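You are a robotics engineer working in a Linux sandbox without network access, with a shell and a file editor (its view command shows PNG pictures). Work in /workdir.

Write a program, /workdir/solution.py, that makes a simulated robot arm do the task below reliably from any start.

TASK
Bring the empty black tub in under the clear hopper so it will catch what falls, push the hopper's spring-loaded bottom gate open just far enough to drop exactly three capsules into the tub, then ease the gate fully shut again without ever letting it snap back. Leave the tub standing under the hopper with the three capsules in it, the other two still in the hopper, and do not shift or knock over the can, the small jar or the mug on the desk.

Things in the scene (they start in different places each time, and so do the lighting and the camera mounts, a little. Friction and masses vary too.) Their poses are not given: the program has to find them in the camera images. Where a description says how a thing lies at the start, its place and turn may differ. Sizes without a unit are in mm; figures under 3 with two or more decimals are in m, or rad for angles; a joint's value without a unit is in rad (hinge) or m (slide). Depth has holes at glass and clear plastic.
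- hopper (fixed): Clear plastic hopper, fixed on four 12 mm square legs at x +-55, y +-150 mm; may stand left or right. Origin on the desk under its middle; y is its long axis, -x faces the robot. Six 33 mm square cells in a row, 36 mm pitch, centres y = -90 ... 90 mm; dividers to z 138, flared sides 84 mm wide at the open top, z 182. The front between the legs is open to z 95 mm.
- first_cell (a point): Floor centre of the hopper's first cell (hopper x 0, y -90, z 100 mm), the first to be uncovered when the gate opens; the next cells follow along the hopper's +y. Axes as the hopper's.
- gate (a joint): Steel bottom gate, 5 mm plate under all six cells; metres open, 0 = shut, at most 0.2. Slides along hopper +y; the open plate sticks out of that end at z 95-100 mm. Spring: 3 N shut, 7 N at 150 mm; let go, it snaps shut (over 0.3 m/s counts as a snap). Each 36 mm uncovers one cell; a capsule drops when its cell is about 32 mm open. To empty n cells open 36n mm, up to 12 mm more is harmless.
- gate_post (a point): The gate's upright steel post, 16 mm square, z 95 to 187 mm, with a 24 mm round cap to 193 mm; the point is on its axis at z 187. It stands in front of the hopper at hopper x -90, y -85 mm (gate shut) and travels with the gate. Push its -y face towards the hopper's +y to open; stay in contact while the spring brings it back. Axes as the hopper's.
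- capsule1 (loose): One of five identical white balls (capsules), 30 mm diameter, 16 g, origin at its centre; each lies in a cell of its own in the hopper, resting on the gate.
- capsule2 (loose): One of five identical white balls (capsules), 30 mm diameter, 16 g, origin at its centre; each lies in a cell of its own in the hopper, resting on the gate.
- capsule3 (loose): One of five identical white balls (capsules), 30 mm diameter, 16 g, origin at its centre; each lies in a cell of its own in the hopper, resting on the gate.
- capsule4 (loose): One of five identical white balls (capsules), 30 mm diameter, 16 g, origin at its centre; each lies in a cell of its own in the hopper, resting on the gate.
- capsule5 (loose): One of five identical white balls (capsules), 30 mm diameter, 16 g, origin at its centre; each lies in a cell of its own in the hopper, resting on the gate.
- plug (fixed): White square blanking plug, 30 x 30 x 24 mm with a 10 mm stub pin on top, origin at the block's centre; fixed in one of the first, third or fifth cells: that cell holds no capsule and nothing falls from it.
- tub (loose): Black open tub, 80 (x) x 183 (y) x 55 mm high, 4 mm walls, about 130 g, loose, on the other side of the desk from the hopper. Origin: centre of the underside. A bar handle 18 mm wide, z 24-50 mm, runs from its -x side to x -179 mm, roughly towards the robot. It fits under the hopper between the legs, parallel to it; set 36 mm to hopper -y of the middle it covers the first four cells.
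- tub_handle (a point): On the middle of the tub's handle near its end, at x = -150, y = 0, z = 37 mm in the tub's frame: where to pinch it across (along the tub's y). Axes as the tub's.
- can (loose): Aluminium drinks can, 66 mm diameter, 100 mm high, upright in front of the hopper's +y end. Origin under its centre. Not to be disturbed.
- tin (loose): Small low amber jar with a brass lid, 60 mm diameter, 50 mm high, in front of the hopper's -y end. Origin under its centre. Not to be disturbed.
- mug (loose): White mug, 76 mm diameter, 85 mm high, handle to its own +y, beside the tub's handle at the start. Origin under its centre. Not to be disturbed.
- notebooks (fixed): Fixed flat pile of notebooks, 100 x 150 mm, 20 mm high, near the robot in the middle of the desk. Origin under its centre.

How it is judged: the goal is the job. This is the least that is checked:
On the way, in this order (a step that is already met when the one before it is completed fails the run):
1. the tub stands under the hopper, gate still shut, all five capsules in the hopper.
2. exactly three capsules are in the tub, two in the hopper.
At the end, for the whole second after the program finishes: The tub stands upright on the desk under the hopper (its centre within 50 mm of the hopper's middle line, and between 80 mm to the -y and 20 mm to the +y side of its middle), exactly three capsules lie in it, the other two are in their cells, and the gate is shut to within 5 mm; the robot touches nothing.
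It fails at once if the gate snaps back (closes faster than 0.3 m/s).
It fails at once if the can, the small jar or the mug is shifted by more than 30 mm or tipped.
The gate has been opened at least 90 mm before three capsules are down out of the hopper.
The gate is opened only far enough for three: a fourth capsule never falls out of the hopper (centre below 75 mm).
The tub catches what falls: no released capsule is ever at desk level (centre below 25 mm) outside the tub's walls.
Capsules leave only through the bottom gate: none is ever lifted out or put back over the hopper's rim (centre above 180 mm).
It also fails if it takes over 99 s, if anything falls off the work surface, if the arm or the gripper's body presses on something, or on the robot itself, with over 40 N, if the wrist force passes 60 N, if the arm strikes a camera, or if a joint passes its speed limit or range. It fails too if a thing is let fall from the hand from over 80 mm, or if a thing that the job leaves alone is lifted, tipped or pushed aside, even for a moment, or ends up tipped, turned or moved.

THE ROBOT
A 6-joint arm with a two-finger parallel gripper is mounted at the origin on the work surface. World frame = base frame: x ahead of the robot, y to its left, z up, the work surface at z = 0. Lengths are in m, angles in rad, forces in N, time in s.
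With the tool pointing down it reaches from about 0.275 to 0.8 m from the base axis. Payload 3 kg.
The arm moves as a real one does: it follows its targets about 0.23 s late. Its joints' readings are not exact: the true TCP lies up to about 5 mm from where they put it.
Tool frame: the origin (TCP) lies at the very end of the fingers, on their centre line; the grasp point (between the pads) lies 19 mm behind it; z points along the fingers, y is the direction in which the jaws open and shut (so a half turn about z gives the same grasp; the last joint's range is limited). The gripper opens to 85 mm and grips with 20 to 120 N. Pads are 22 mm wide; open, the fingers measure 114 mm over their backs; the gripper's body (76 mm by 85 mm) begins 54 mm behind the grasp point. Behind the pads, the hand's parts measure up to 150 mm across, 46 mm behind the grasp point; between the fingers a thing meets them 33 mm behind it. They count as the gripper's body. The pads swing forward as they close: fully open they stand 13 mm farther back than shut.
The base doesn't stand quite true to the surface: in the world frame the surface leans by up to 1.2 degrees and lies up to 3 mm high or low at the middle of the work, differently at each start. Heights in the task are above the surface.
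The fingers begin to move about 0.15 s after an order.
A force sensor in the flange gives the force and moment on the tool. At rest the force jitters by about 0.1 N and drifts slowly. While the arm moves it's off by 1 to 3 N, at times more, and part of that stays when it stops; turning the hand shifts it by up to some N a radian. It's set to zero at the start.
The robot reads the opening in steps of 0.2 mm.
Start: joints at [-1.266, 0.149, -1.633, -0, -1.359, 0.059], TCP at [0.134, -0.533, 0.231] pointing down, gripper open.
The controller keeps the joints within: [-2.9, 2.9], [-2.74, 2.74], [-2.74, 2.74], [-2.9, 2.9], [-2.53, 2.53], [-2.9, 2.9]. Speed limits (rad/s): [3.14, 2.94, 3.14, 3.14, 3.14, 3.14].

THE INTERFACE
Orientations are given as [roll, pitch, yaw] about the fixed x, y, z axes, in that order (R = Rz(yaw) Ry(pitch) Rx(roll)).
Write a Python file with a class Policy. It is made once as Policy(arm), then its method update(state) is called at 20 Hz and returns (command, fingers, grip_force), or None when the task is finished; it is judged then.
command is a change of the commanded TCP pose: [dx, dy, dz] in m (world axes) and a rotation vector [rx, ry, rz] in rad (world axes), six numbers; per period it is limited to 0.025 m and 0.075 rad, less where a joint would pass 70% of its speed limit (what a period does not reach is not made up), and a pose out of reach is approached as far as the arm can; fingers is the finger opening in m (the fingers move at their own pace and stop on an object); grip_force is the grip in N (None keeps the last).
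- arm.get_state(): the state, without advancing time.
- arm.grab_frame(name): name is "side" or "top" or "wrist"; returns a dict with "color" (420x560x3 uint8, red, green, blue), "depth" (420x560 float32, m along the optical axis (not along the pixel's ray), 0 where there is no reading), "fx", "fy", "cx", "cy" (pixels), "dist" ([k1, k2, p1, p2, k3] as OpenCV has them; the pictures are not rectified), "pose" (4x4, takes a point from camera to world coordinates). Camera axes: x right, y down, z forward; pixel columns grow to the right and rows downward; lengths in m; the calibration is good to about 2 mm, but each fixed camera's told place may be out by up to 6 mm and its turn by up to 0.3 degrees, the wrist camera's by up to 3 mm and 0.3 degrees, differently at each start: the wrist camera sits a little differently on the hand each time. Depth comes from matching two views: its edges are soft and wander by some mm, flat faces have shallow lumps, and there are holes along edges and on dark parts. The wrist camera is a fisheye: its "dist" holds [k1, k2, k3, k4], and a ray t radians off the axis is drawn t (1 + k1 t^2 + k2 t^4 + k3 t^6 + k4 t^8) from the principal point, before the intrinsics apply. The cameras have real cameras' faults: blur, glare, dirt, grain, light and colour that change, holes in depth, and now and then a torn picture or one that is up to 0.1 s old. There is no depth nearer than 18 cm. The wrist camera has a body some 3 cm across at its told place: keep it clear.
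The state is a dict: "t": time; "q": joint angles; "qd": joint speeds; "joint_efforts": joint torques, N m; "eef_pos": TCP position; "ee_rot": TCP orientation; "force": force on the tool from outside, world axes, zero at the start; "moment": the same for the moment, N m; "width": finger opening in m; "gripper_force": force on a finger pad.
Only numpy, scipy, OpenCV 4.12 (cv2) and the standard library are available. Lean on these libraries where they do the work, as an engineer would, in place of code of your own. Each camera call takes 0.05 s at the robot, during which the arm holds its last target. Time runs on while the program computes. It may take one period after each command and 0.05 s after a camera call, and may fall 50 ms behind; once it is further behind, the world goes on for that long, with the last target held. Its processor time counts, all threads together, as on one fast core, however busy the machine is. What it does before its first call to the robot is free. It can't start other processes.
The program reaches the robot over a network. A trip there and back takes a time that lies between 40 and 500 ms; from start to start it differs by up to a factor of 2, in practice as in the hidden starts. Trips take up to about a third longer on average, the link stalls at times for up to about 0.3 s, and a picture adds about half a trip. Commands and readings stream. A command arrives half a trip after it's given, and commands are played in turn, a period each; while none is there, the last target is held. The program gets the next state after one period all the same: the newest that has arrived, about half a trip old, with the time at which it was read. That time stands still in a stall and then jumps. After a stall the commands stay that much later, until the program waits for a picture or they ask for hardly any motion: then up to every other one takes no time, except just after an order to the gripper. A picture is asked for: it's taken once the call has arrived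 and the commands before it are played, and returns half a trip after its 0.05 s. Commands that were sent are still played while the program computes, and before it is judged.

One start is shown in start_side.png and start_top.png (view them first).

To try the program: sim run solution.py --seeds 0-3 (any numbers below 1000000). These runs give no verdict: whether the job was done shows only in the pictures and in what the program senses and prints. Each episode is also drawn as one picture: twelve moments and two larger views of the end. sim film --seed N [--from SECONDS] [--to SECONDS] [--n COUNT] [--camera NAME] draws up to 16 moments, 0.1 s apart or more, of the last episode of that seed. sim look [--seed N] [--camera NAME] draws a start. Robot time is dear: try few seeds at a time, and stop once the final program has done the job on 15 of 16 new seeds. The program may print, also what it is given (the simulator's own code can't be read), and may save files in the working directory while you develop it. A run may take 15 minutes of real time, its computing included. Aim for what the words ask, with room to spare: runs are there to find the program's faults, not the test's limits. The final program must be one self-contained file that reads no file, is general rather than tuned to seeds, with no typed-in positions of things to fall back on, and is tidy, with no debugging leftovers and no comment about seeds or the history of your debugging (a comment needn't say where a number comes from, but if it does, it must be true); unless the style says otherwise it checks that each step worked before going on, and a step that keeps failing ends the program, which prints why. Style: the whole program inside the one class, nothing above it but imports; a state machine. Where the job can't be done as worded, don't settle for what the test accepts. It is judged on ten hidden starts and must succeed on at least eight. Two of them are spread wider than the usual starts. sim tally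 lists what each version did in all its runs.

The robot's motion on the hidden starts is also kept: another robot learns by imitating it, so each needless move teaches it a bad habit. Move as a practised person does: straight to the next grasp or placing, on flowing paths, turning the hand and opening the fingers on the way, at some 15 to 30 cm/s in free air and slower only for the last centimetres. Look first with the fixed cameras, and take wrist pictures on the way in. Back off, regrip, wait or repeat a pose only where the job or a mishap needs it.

View /workdir/start_side.png

View /workdir/start_top.png

```bash
cd /workdir; ls -la; sim --help; sim run --help; sim look --help; sim film --help; nproc; python3 -c "import matplotlib; print(matplotlib.__version__)"; python3 -V
```

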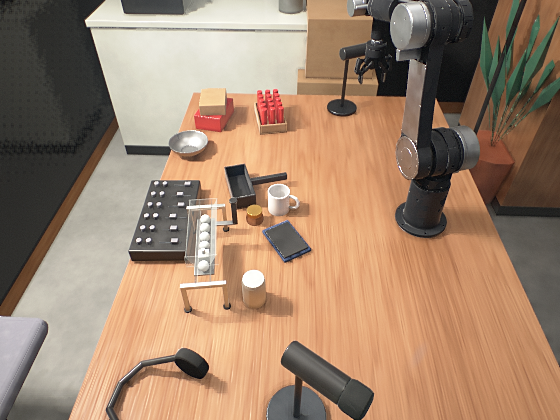

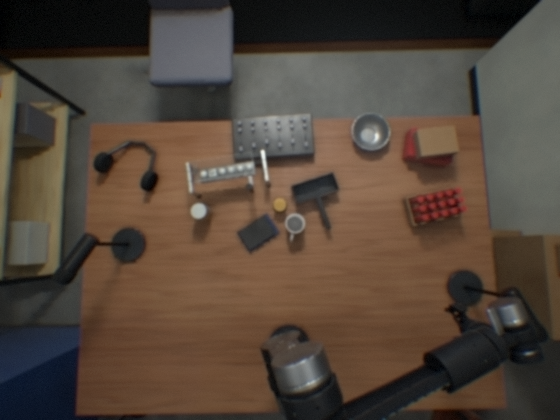

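```text
total 632
drwxr-xr-x  3 agent agent   4096 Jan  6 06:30 .
drwxr-xr-x 23 root  root    4096 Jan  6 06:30 ..
drwxr-xr-x  2 agent agent   4096 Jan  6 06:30 pics
-rw-r--r--  1 agent agent 348847 Jan  1  1970 start_side.png
-rw-r--r--  1 agent agent 282344 Jan  1  1970 start_top.png
usage: sim [-h] {run,look,film,tally} ...

positional arguments:
  {run,look,film,tally}

options:
  -h, --help            show this help message and exit
usage: sim run [-h] [--seeds SEEDS] [--film] program

positional arguments:
  program

options:
  -h, --help     show this help message and exit
  --seeds SEEDS
  --film
usage: sim look [-h] [--seed SEED] [--camera CAMERA]

options:
  -h, --help       show this help message and exit
  --seed SEED
  --camera CAMERA
usage: sim film [-h] [--seed SEED] [--from START] [--to STOP] [--n N]
                [--camera CAMERA]

options:
  -h, --help       show this help message and exit
  --seed SEED
  --from START
  --to STOP
  --n N
  --camera CAMERA
4
Python 3.13.15
Traceback (most recent call last):
  File "<string>", line 1, in <module>
    import matplotlib; print(matplotlib.__version__)
    ^^^^^^^^^^^^^^^^^
ModuleNotFoundError: No module named 'matplotlib'
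```

```bash
cd /workdir; mkdir -p data dev; cat > dev/cap.py <<'E'
import numpy as np, pickle, time, os
class Policy:
    def __init__(self, arm):
        self.arm=arm
    def update(self, s):
        a=self.arm
        out={'state':s}
        for n in ['side','top','wrist','side','top']:
            out.setdefault(n,[]).append(a.grab_frame(n))
            print(n,a.get_state()['t'])
        k=len(os.listdir('/workdir/data'))
        pickle.dump(out,open('/workdir/data/c%d_%d.pkl'%(k,os.getpid()),'wb'))
        print(k, s)
        for n in ['side','top','wrist']:
            print(n,{k:v for k,v in out[n][0].items() if k not in('color','depth')})
        return None
E
time sim run dev/cap.py --seeds 0-0; ls data pics
```

```text
seed 0: ran (2.44 s)
  peaks (forces smoothed over 0.04 s; joint_speed as a share of its limit): {'wrist_N': 0.02, 'joint_speed': 0.0}
  printed:
    side 0.1583
    top 0.4
    wrist 0.6167
    side 0.825
    top 1.0917
    0 {'t': 0.0, 'q': array([-1.26610474e+00,  1.49597921e-01, -1.63352727e+00,  8.43998275e-05,
           -1.35950009e+00,  5.88755239e-02]), 'qd': array([ 0.00062527, -0.00033778, -0.00119011, -0.00062604, -0.00129583,
           -0.00045189]), 'joint_efforts': array([-7.32588008e-02, -3.42418228e+01,  2.01944943e+01, -7.64007175e-01,
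           -1.13259220e-02,  2.41340424e-02]), 'eef_pos': array([ 0.13379741, -0.53322964,  0.23076254]), 'ee_rot': array([-3.14157105e+00,  1.03569460e-03, -1.32499800e+00]), 'force': array([0., 0., 0.]), 'moment': array([-5.76904774e-05, -8.11723448e-04,  4.91019955e-04]), 'gripper_force': 0.0, 'width': 0.085436}
    side {'fx': 428.39124999999996, 'fy': 428.39124999999996, 'cx': 276.79625000000004, 'cy': 189.97875, 'dist': array([0., 0., 0., 0., 0.]), 'pose': array([[-0.99593372, -0.07114727,  0.05526388,  0.43720485],
           [-0.08874896,  0.66942186, -0.7375622 ,  1.03261389],
           [ 0.01548069, -0.73946768, -0.67301404,  1.05818682],
           [ 0.        ,  0.        ,  0.        ,  1.        ]])}
    top {'fx': 305.6666666666667, 'fy': 305.6666666666667, 'cx': 282.9066666666667, 'cy': 213.0, 'dist': array([0., 0., 0., 0., 0.]), 'pose': array([[-0.00733869, -0.99315153,  0.1166027 ,  0.38036336],
           [-0.99993154,  0.00835106,  0.00819605,  0.00268003],
           [-0.00911367, -0.11653457, -0.99314482,  1.2650603 ],
           [ 0.        ,  0.        ,  0.        ,  1.        ]])}
    wrist {'fx': 262.02049999999997, 'fy': 262.185, 'cx': 283.2625, 'cy': 196.46949999999998, 'dist': array([-0.02072, -0.00392,  0.00269, -0.00127]), 'pose': array([[-9.69910255e-01, -2.34108525e-01, -6.68378251e-02,
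             1.36839248e-01],
           [-2.43462714e-01,  9.32580438e-01,  2.66495090e-01,
            -6.05575260e-01],
           [-5.71242354e-05,  2.74748839e-01, -9.61516028e-01,
             3.72688394e-01],
           [ 0.00000000e+00,  0.00000000e+00,  0.00000000e+00,
             1.00000000e+00]])}
1 run
data:
c0_860.pkl

pics:

real	0m4.856s
user	0m0.026s
sys	0m0.008s
```

```bash
cd /workdir; rm data/*; sed -i 's/^            print(n,a.get.*$//; s/print(k, s)/print(k)/; /for n in \[.side.,.top.,.wrist.\]:/,+1d' dev/cap.py; cat dev/cap.py; for s in 0 1 2 3 4 5 6 7 8 9 10 11; do sim run dev/cap.py --seeds $s >/dev/null; mv data/c* data/s$s.pkl; done; ls data pics; sim tally
```

```text
import numpy as np, pickle, time, os
class Policy:
    def __init__(self, arm):
        self.arm=arm
    def update(self, s):
        a=self.arm
        out={'state':s}
        for n in ['side','top','wrist','side','top']:
            out.setdefault(n,[]).append(a.grab_frame(n))

        k=len(os.listdir('/workdir/data'))
        pickle.dump(out,open('/workdir/data/c%d_%d.pkl'%(k,os.getpid()),'wb'))
        print(k)
        return None
data:
s0.pkl
s1.pkl
s10.pkl
s11.pkl
s2.pkl
s3.pkl
s4.pkl
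s5.pkl
s6.pkl
s7.pkl
s8.pkl
s9.pkl

pics:
version 1, dev/cap.py: 1 runs, on seeds 0; peak wrist force 0 N, highest fall 0 mm, largest shift of a thing to be left alone 0 mm
version 2, dev/cap.py: 12 runs, on seeds 0-11; peak wrist force 0 N, highest fall 0 mm, largest shift of a thing to be left alone 0 mm
The program as it stands hasn't run.
```

```bash
cd /workdir; cat > dev/v.py <<'E'
import pickle,cv2,numpy as np
D=[pickle.load(open(f'data/s{i}.pkl','rb')) for i in range(12)]
for n in ['side','top']:
    ims=[d[n][0]['color'][...,::-1] for d in D]
    cv2.imwrite(f'pics/{n}.png',np.vstack([np.hstack(ims[i*3:i*3+3]) for i in range(4)]))
for d in D: print(d['side'][0]['pose'][:3,3],d['top'][0]['pose'][:3,3],d['side'][0]['dist'],d['top'][0]['dist'],d['top'][0]['fx'])
E
python3 dev/v.py
```

View /workdir/pics/side.png

View /workdir/pics/top.png

```text
[0.43720485 1.03261389 1.05818682] [0.38036336 0.00268003 1.2650603 ] [0. 0. 0. 0. 0.] [0. 0. 0. 0. 0.] 305.6666666666667
[0.4539409  1.05982003 1.0583573 ] [0.38370317 0.02874445 1.28563593] [0. 0. 0. 0. 0.] [0. 0. 0. 0. 0.] 305.6666666666667
[0.42886253 1.04750759 1.09381792] [0.36931631 0.026413   1.28795516] [0. 0. 0. 0. 0.] [0. 0. 0. 0. 0.] 305.6666666666667
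[0.3956219  1.06216429 1.04656368] [0.36132499 0.0200815  1.28480654] [0. 0. 0. 0. 0.] [0. 0. 0. 0. 0.] 305.6666666666667
[0.46466053 1.0353055  1.07314499] [0.37863249 0.01878325 1.29155873] [0. 0. 0. 0. 0.] [0. 0. 0. 0. 0.] 305.6666666666667
[0.41983464 1.03691978 1.0807935 ] [0.37284478 0.01728007 1.27386952] [0. 0. 0. 0. 0.] [0. 0. 0. 0. 0.] 305.6666666666667
[0.45211893 1.04120108 1.06428258] [0.41777179 0.00873153 1.28077216] [0. 0. 0. 0. 0.] [0. 0. 0. 0. 0.] 305.6666666666667
[0.40835203 1.02264166 1.08152607] [ 0.34734077 -0.0026767   1.26729109] [0. 0. 0. 0. 0.] [0. 0. 0. 0. 0.] 305.6666666666667
[0.45897585 1.04778488 1.08120332] [0.40328065 0.03792914 1.27991225] [0. 0. 0. 0. 0.] [0. 0. 0. 0. 0.] 305.6666666666667
[0.46424693 1.06845507 1.05933746] [0.39011629 0.03584548 1.28913369] [0. 0. 0. 0. 0.] [0. 0. 0. 0. 0.] 305.6666666666667
[0.46871207 1.05492463 1.09317122] [0.41684182 0.00779365 1.29661036] [0. 0. 0. 0. 0.] [0. 0. 0. 0. 0.] 305.6666666666667
[0.43518529 1.04934364 1.07683659] [0.35934132 0.02766979 1.29033874] [0. 0. 0. 0. 0.] [0. 0. 0. 0. 0.] 305.6666666666667
```

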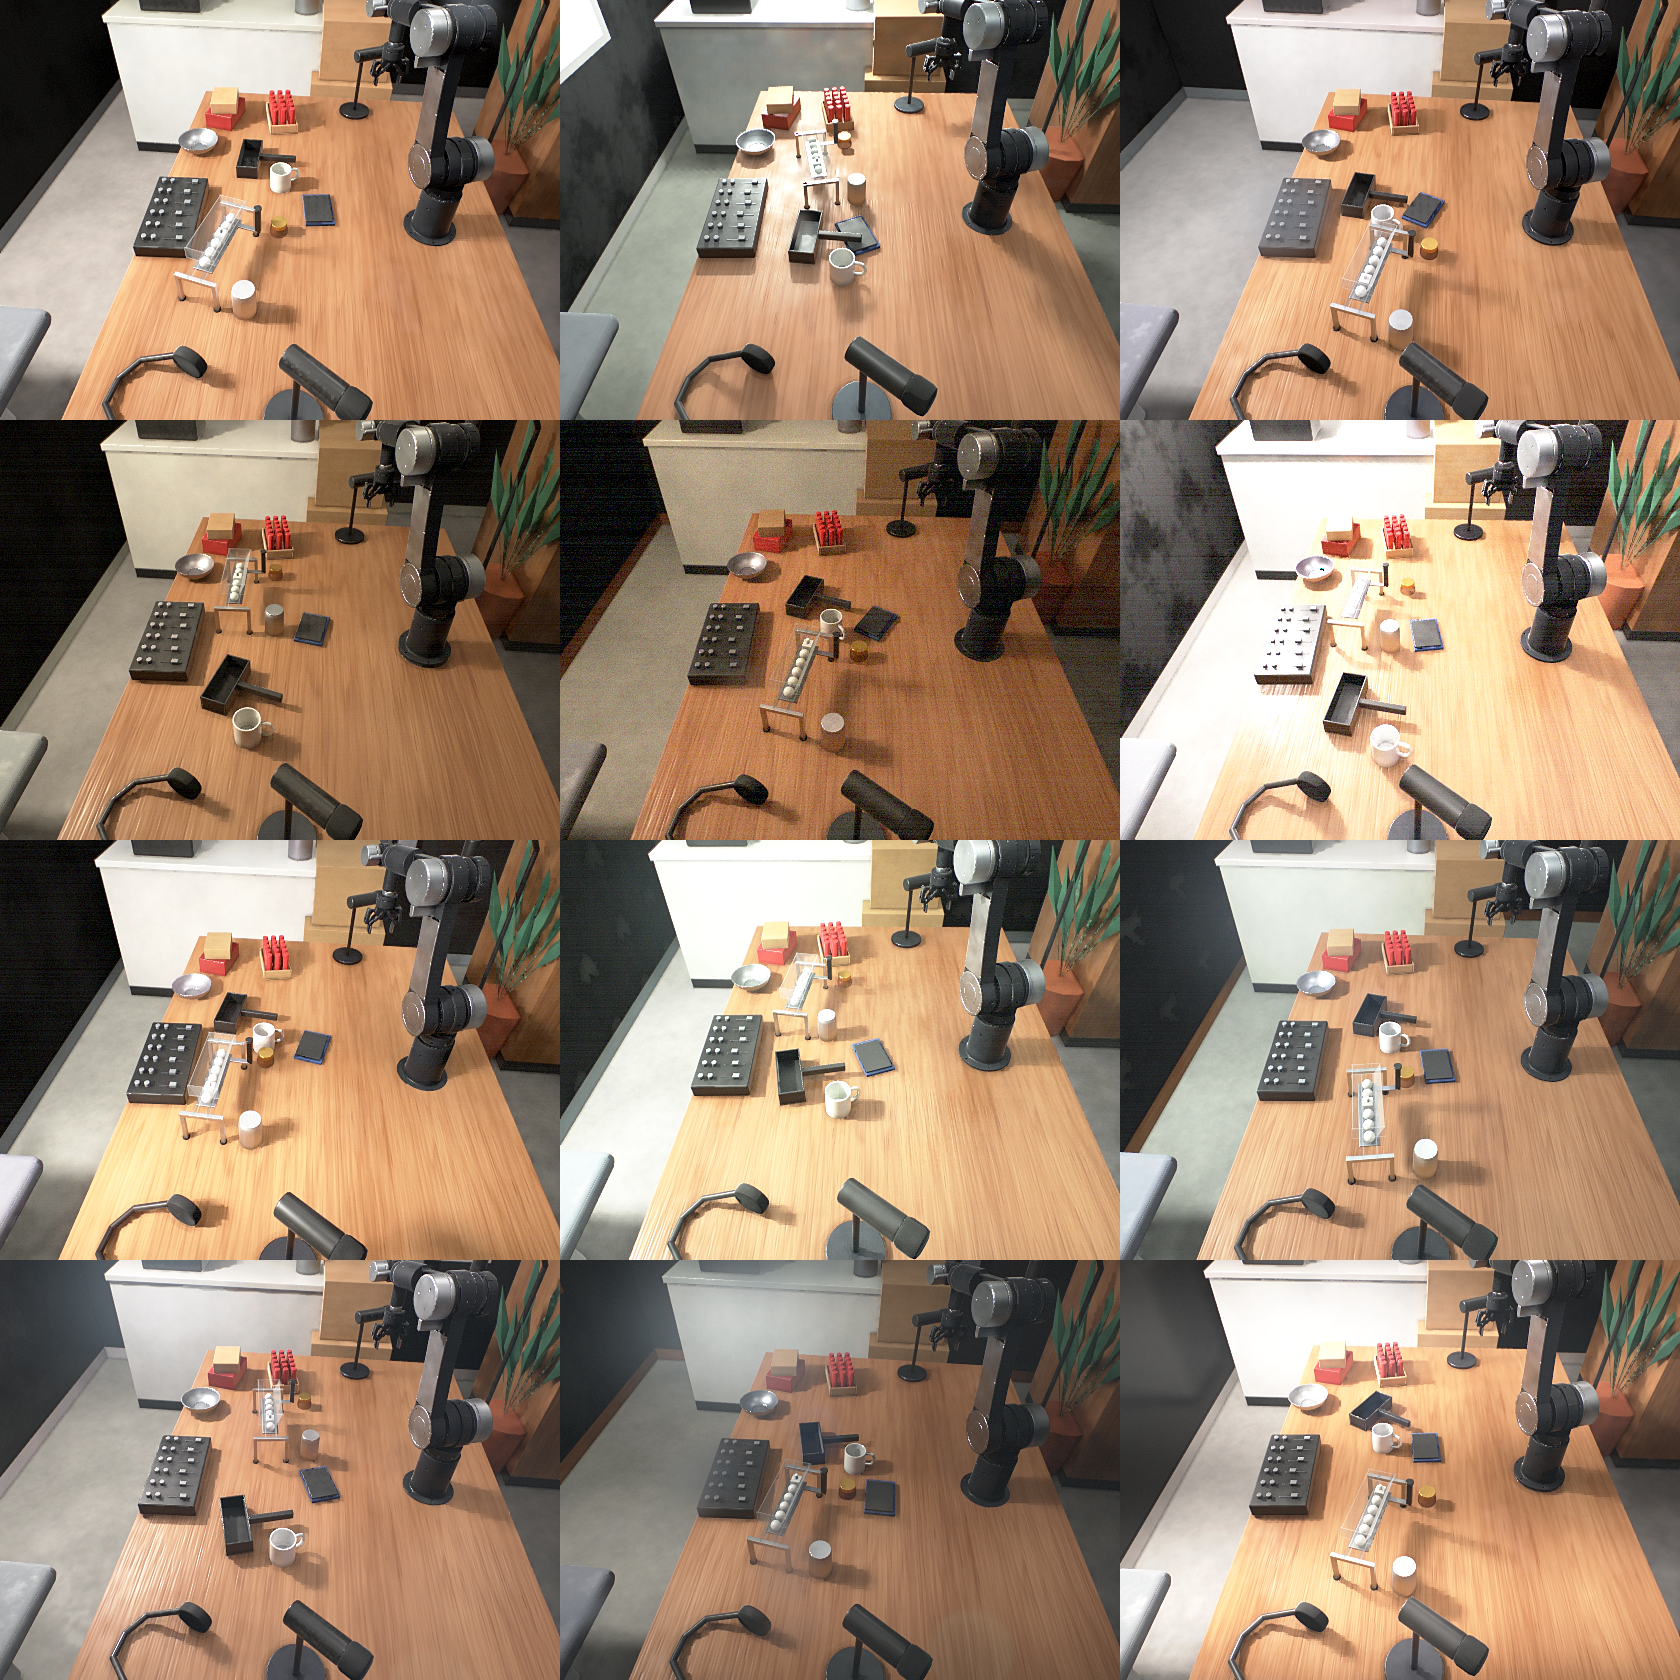

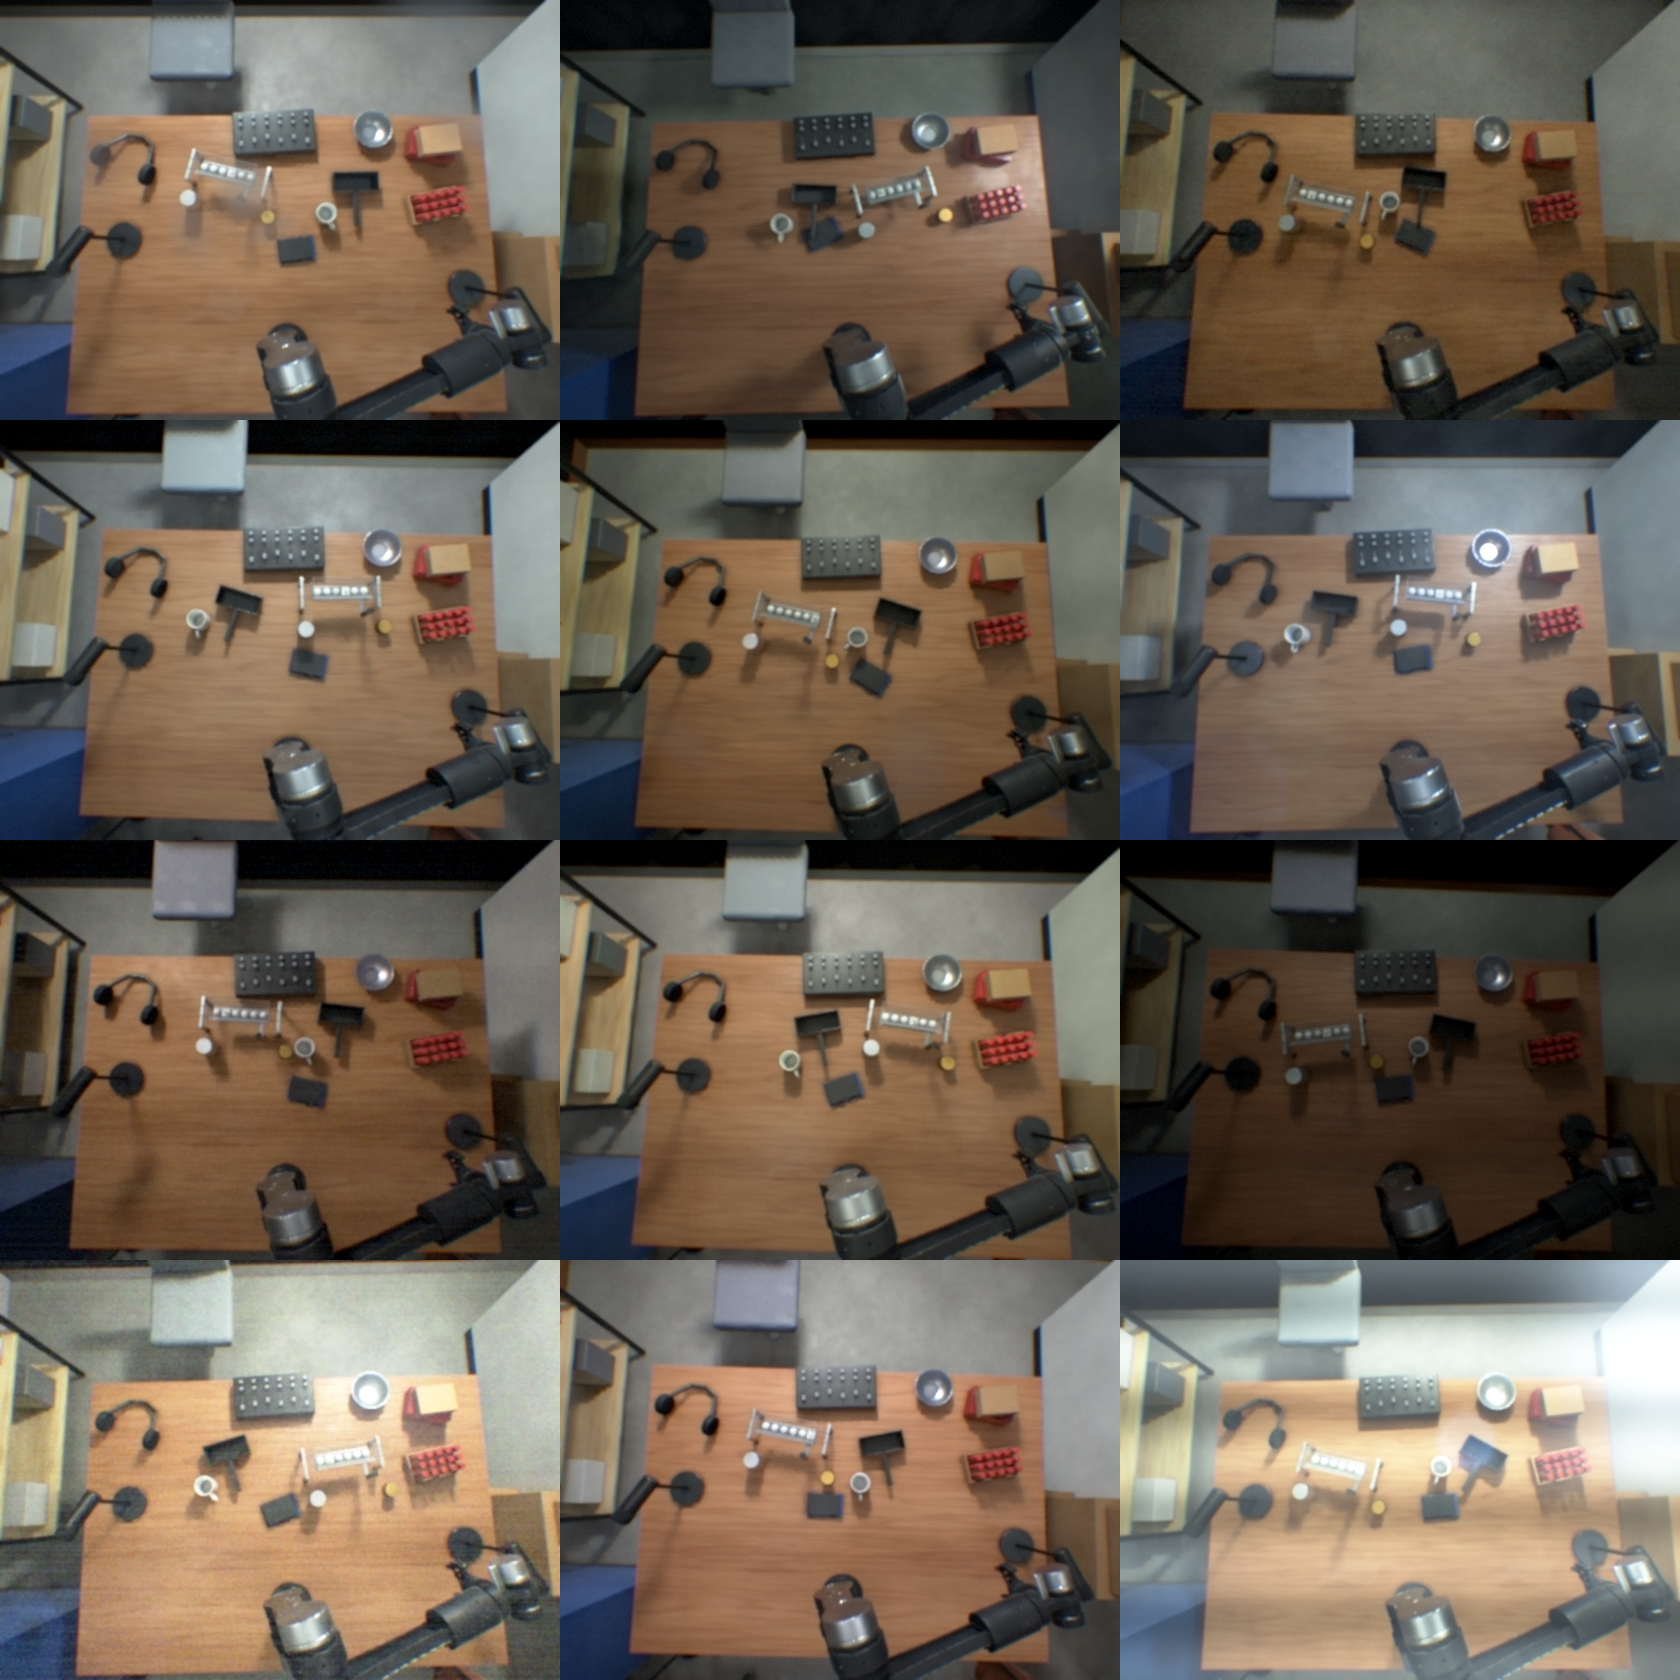

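```bash
cd /workdir; cat > dev/u.py <<'E'
import pickle,cv2,numpy as np
def load(i): return pickle.load(open(f'data/s{i}.pkl','rb'))
def cloud(f):
    v,u=np.mgrid[:420,:560]
    d=f['depth']
    P=np.stack([(u-f['cx'])/f['fx']*d,(v-f['cy'])/f['fy']*d,d],-1)
    return P@f['pose'][:3,:3].T+f['pose'][:3,3], d>0
def plane(P):
    m=(P[:,0]>.15)&(P[:,0]<.75)&(abs(P[:,1])<.55)&(abs(P[:,2])<.03)
    Q=P[m];w=np.ones(len(Q),bool)
    for t in(.015,.008,.005,.004):
        A=np.c_[Q[:,:2],np.ones(len(Q))]
        c=np.linalg.lstsq(A[w],Q[w,2],rcond=None)[0]
        r=Q[:,2]-A@c;w=abs(r)<t
    return c,r[w].std()
E
cat > dev/v.py <<'E'
import sys;sys.path.insert(0,'dev')
from u import *
rows=[]
for i in range(12):
    d=load(i);r=[]
    for n in['top','side']:
        f=d[n][0];P,ok=cloud(f);c,s=plane(P[ok]);print(i,n,c.round(4),round(s,4),round(c@[.5,0,1],4))
        h=P[...,2]-P[...,:2]@c[:2]-c[2]
        im=cv2.applyColorMap(np.clip((h+.01)/.2*255,0,255).astype('u1'),cv2.COLORMAP_TURBO);im[~ok]=0
        sl=np.s_[130:290,150:430] if n=='top' else np.s_[110:350,130:370]
        for x in (im,f['color'][...,::-1]):
            x=x[sl]; r.append(cv2.resize(x,(int(x.shape[1]*360/x.shape[0]),360),interpolation=cv2.INTER_NEAREST))
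    rows.append(np.hstack(r))
cv2.imwrite('pics/h.png',np.vstack([rows[i] for i in (0,1,5,8,11)]))
E
python3 dev/v.py
```

View /workdir/pics/h.png

```text
0 top [-0.001   0.012   0.0046] 0.0022 0.0041
0 side [-0.0048  0.0141  0.0019] 0.002 -0.0005
1 top [-0.0179  0.0043  0.0059] 0.0022 -0.0031
1 side [-0.017  -0.0023  0.0054] 0.002 -0.0031
2 top [0.0079 0.0142 0.0009] 0.0022 0.0049
2 side [ 0.008   0.0172 -0.0099] 0.002 -0.0059
3 top [ 0.02    0.0023 -0.0138] 0.0022 -0.0038
3 side [ 0.0208  0.0006 -0.0106] 0.002 -0.0002
4 top [-0.0138 -0.0037  0.011 ] 0.0022 0.0041
4 side [-0.0141 -0.0011  0.0056] 0.002 -0.0014
5 top [-0.0001  0.0182 -0.0007] 0.0022 -0.0008
5 side [ 0.0016  0.0198 -0.0039] 0.002 -0.0031
6 top [-0.0126 -0.0017  0.0089] 0.0022 0.0026
6 side [-0.0084  0.0024  0.005 ] 0.002 0.0009
7 top [ 0.0132  0.015  -0.0046] 0.0022 0.002
7 side [ 0.0093  0.0148 -0.0033] 0.002 0.0013
8 top [-0.0062 -0.0024  0.0049] 0.0022 0.0018
8 side [-0.0087 -0.0048  0.0095] 0.002 0.0052
9 top [-0.0129 -0.007   0.0076] 0.0022 0.0011
9 side [-0.0149 -0.0024 -0.0023] 0.002 -0.0098
10 top [-0.0141  0.0115  0.0075] 0.0022 0.0005
10 side [-0.0163  0.0113  0.0058] 0.0021 -0.0023
11 top [ 0.0058 -0.0078 -0.0015] 0.0022 0.0013
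11 side [ 0.0078 -0.0051 -0.0086] 0.002 -0.0047
```

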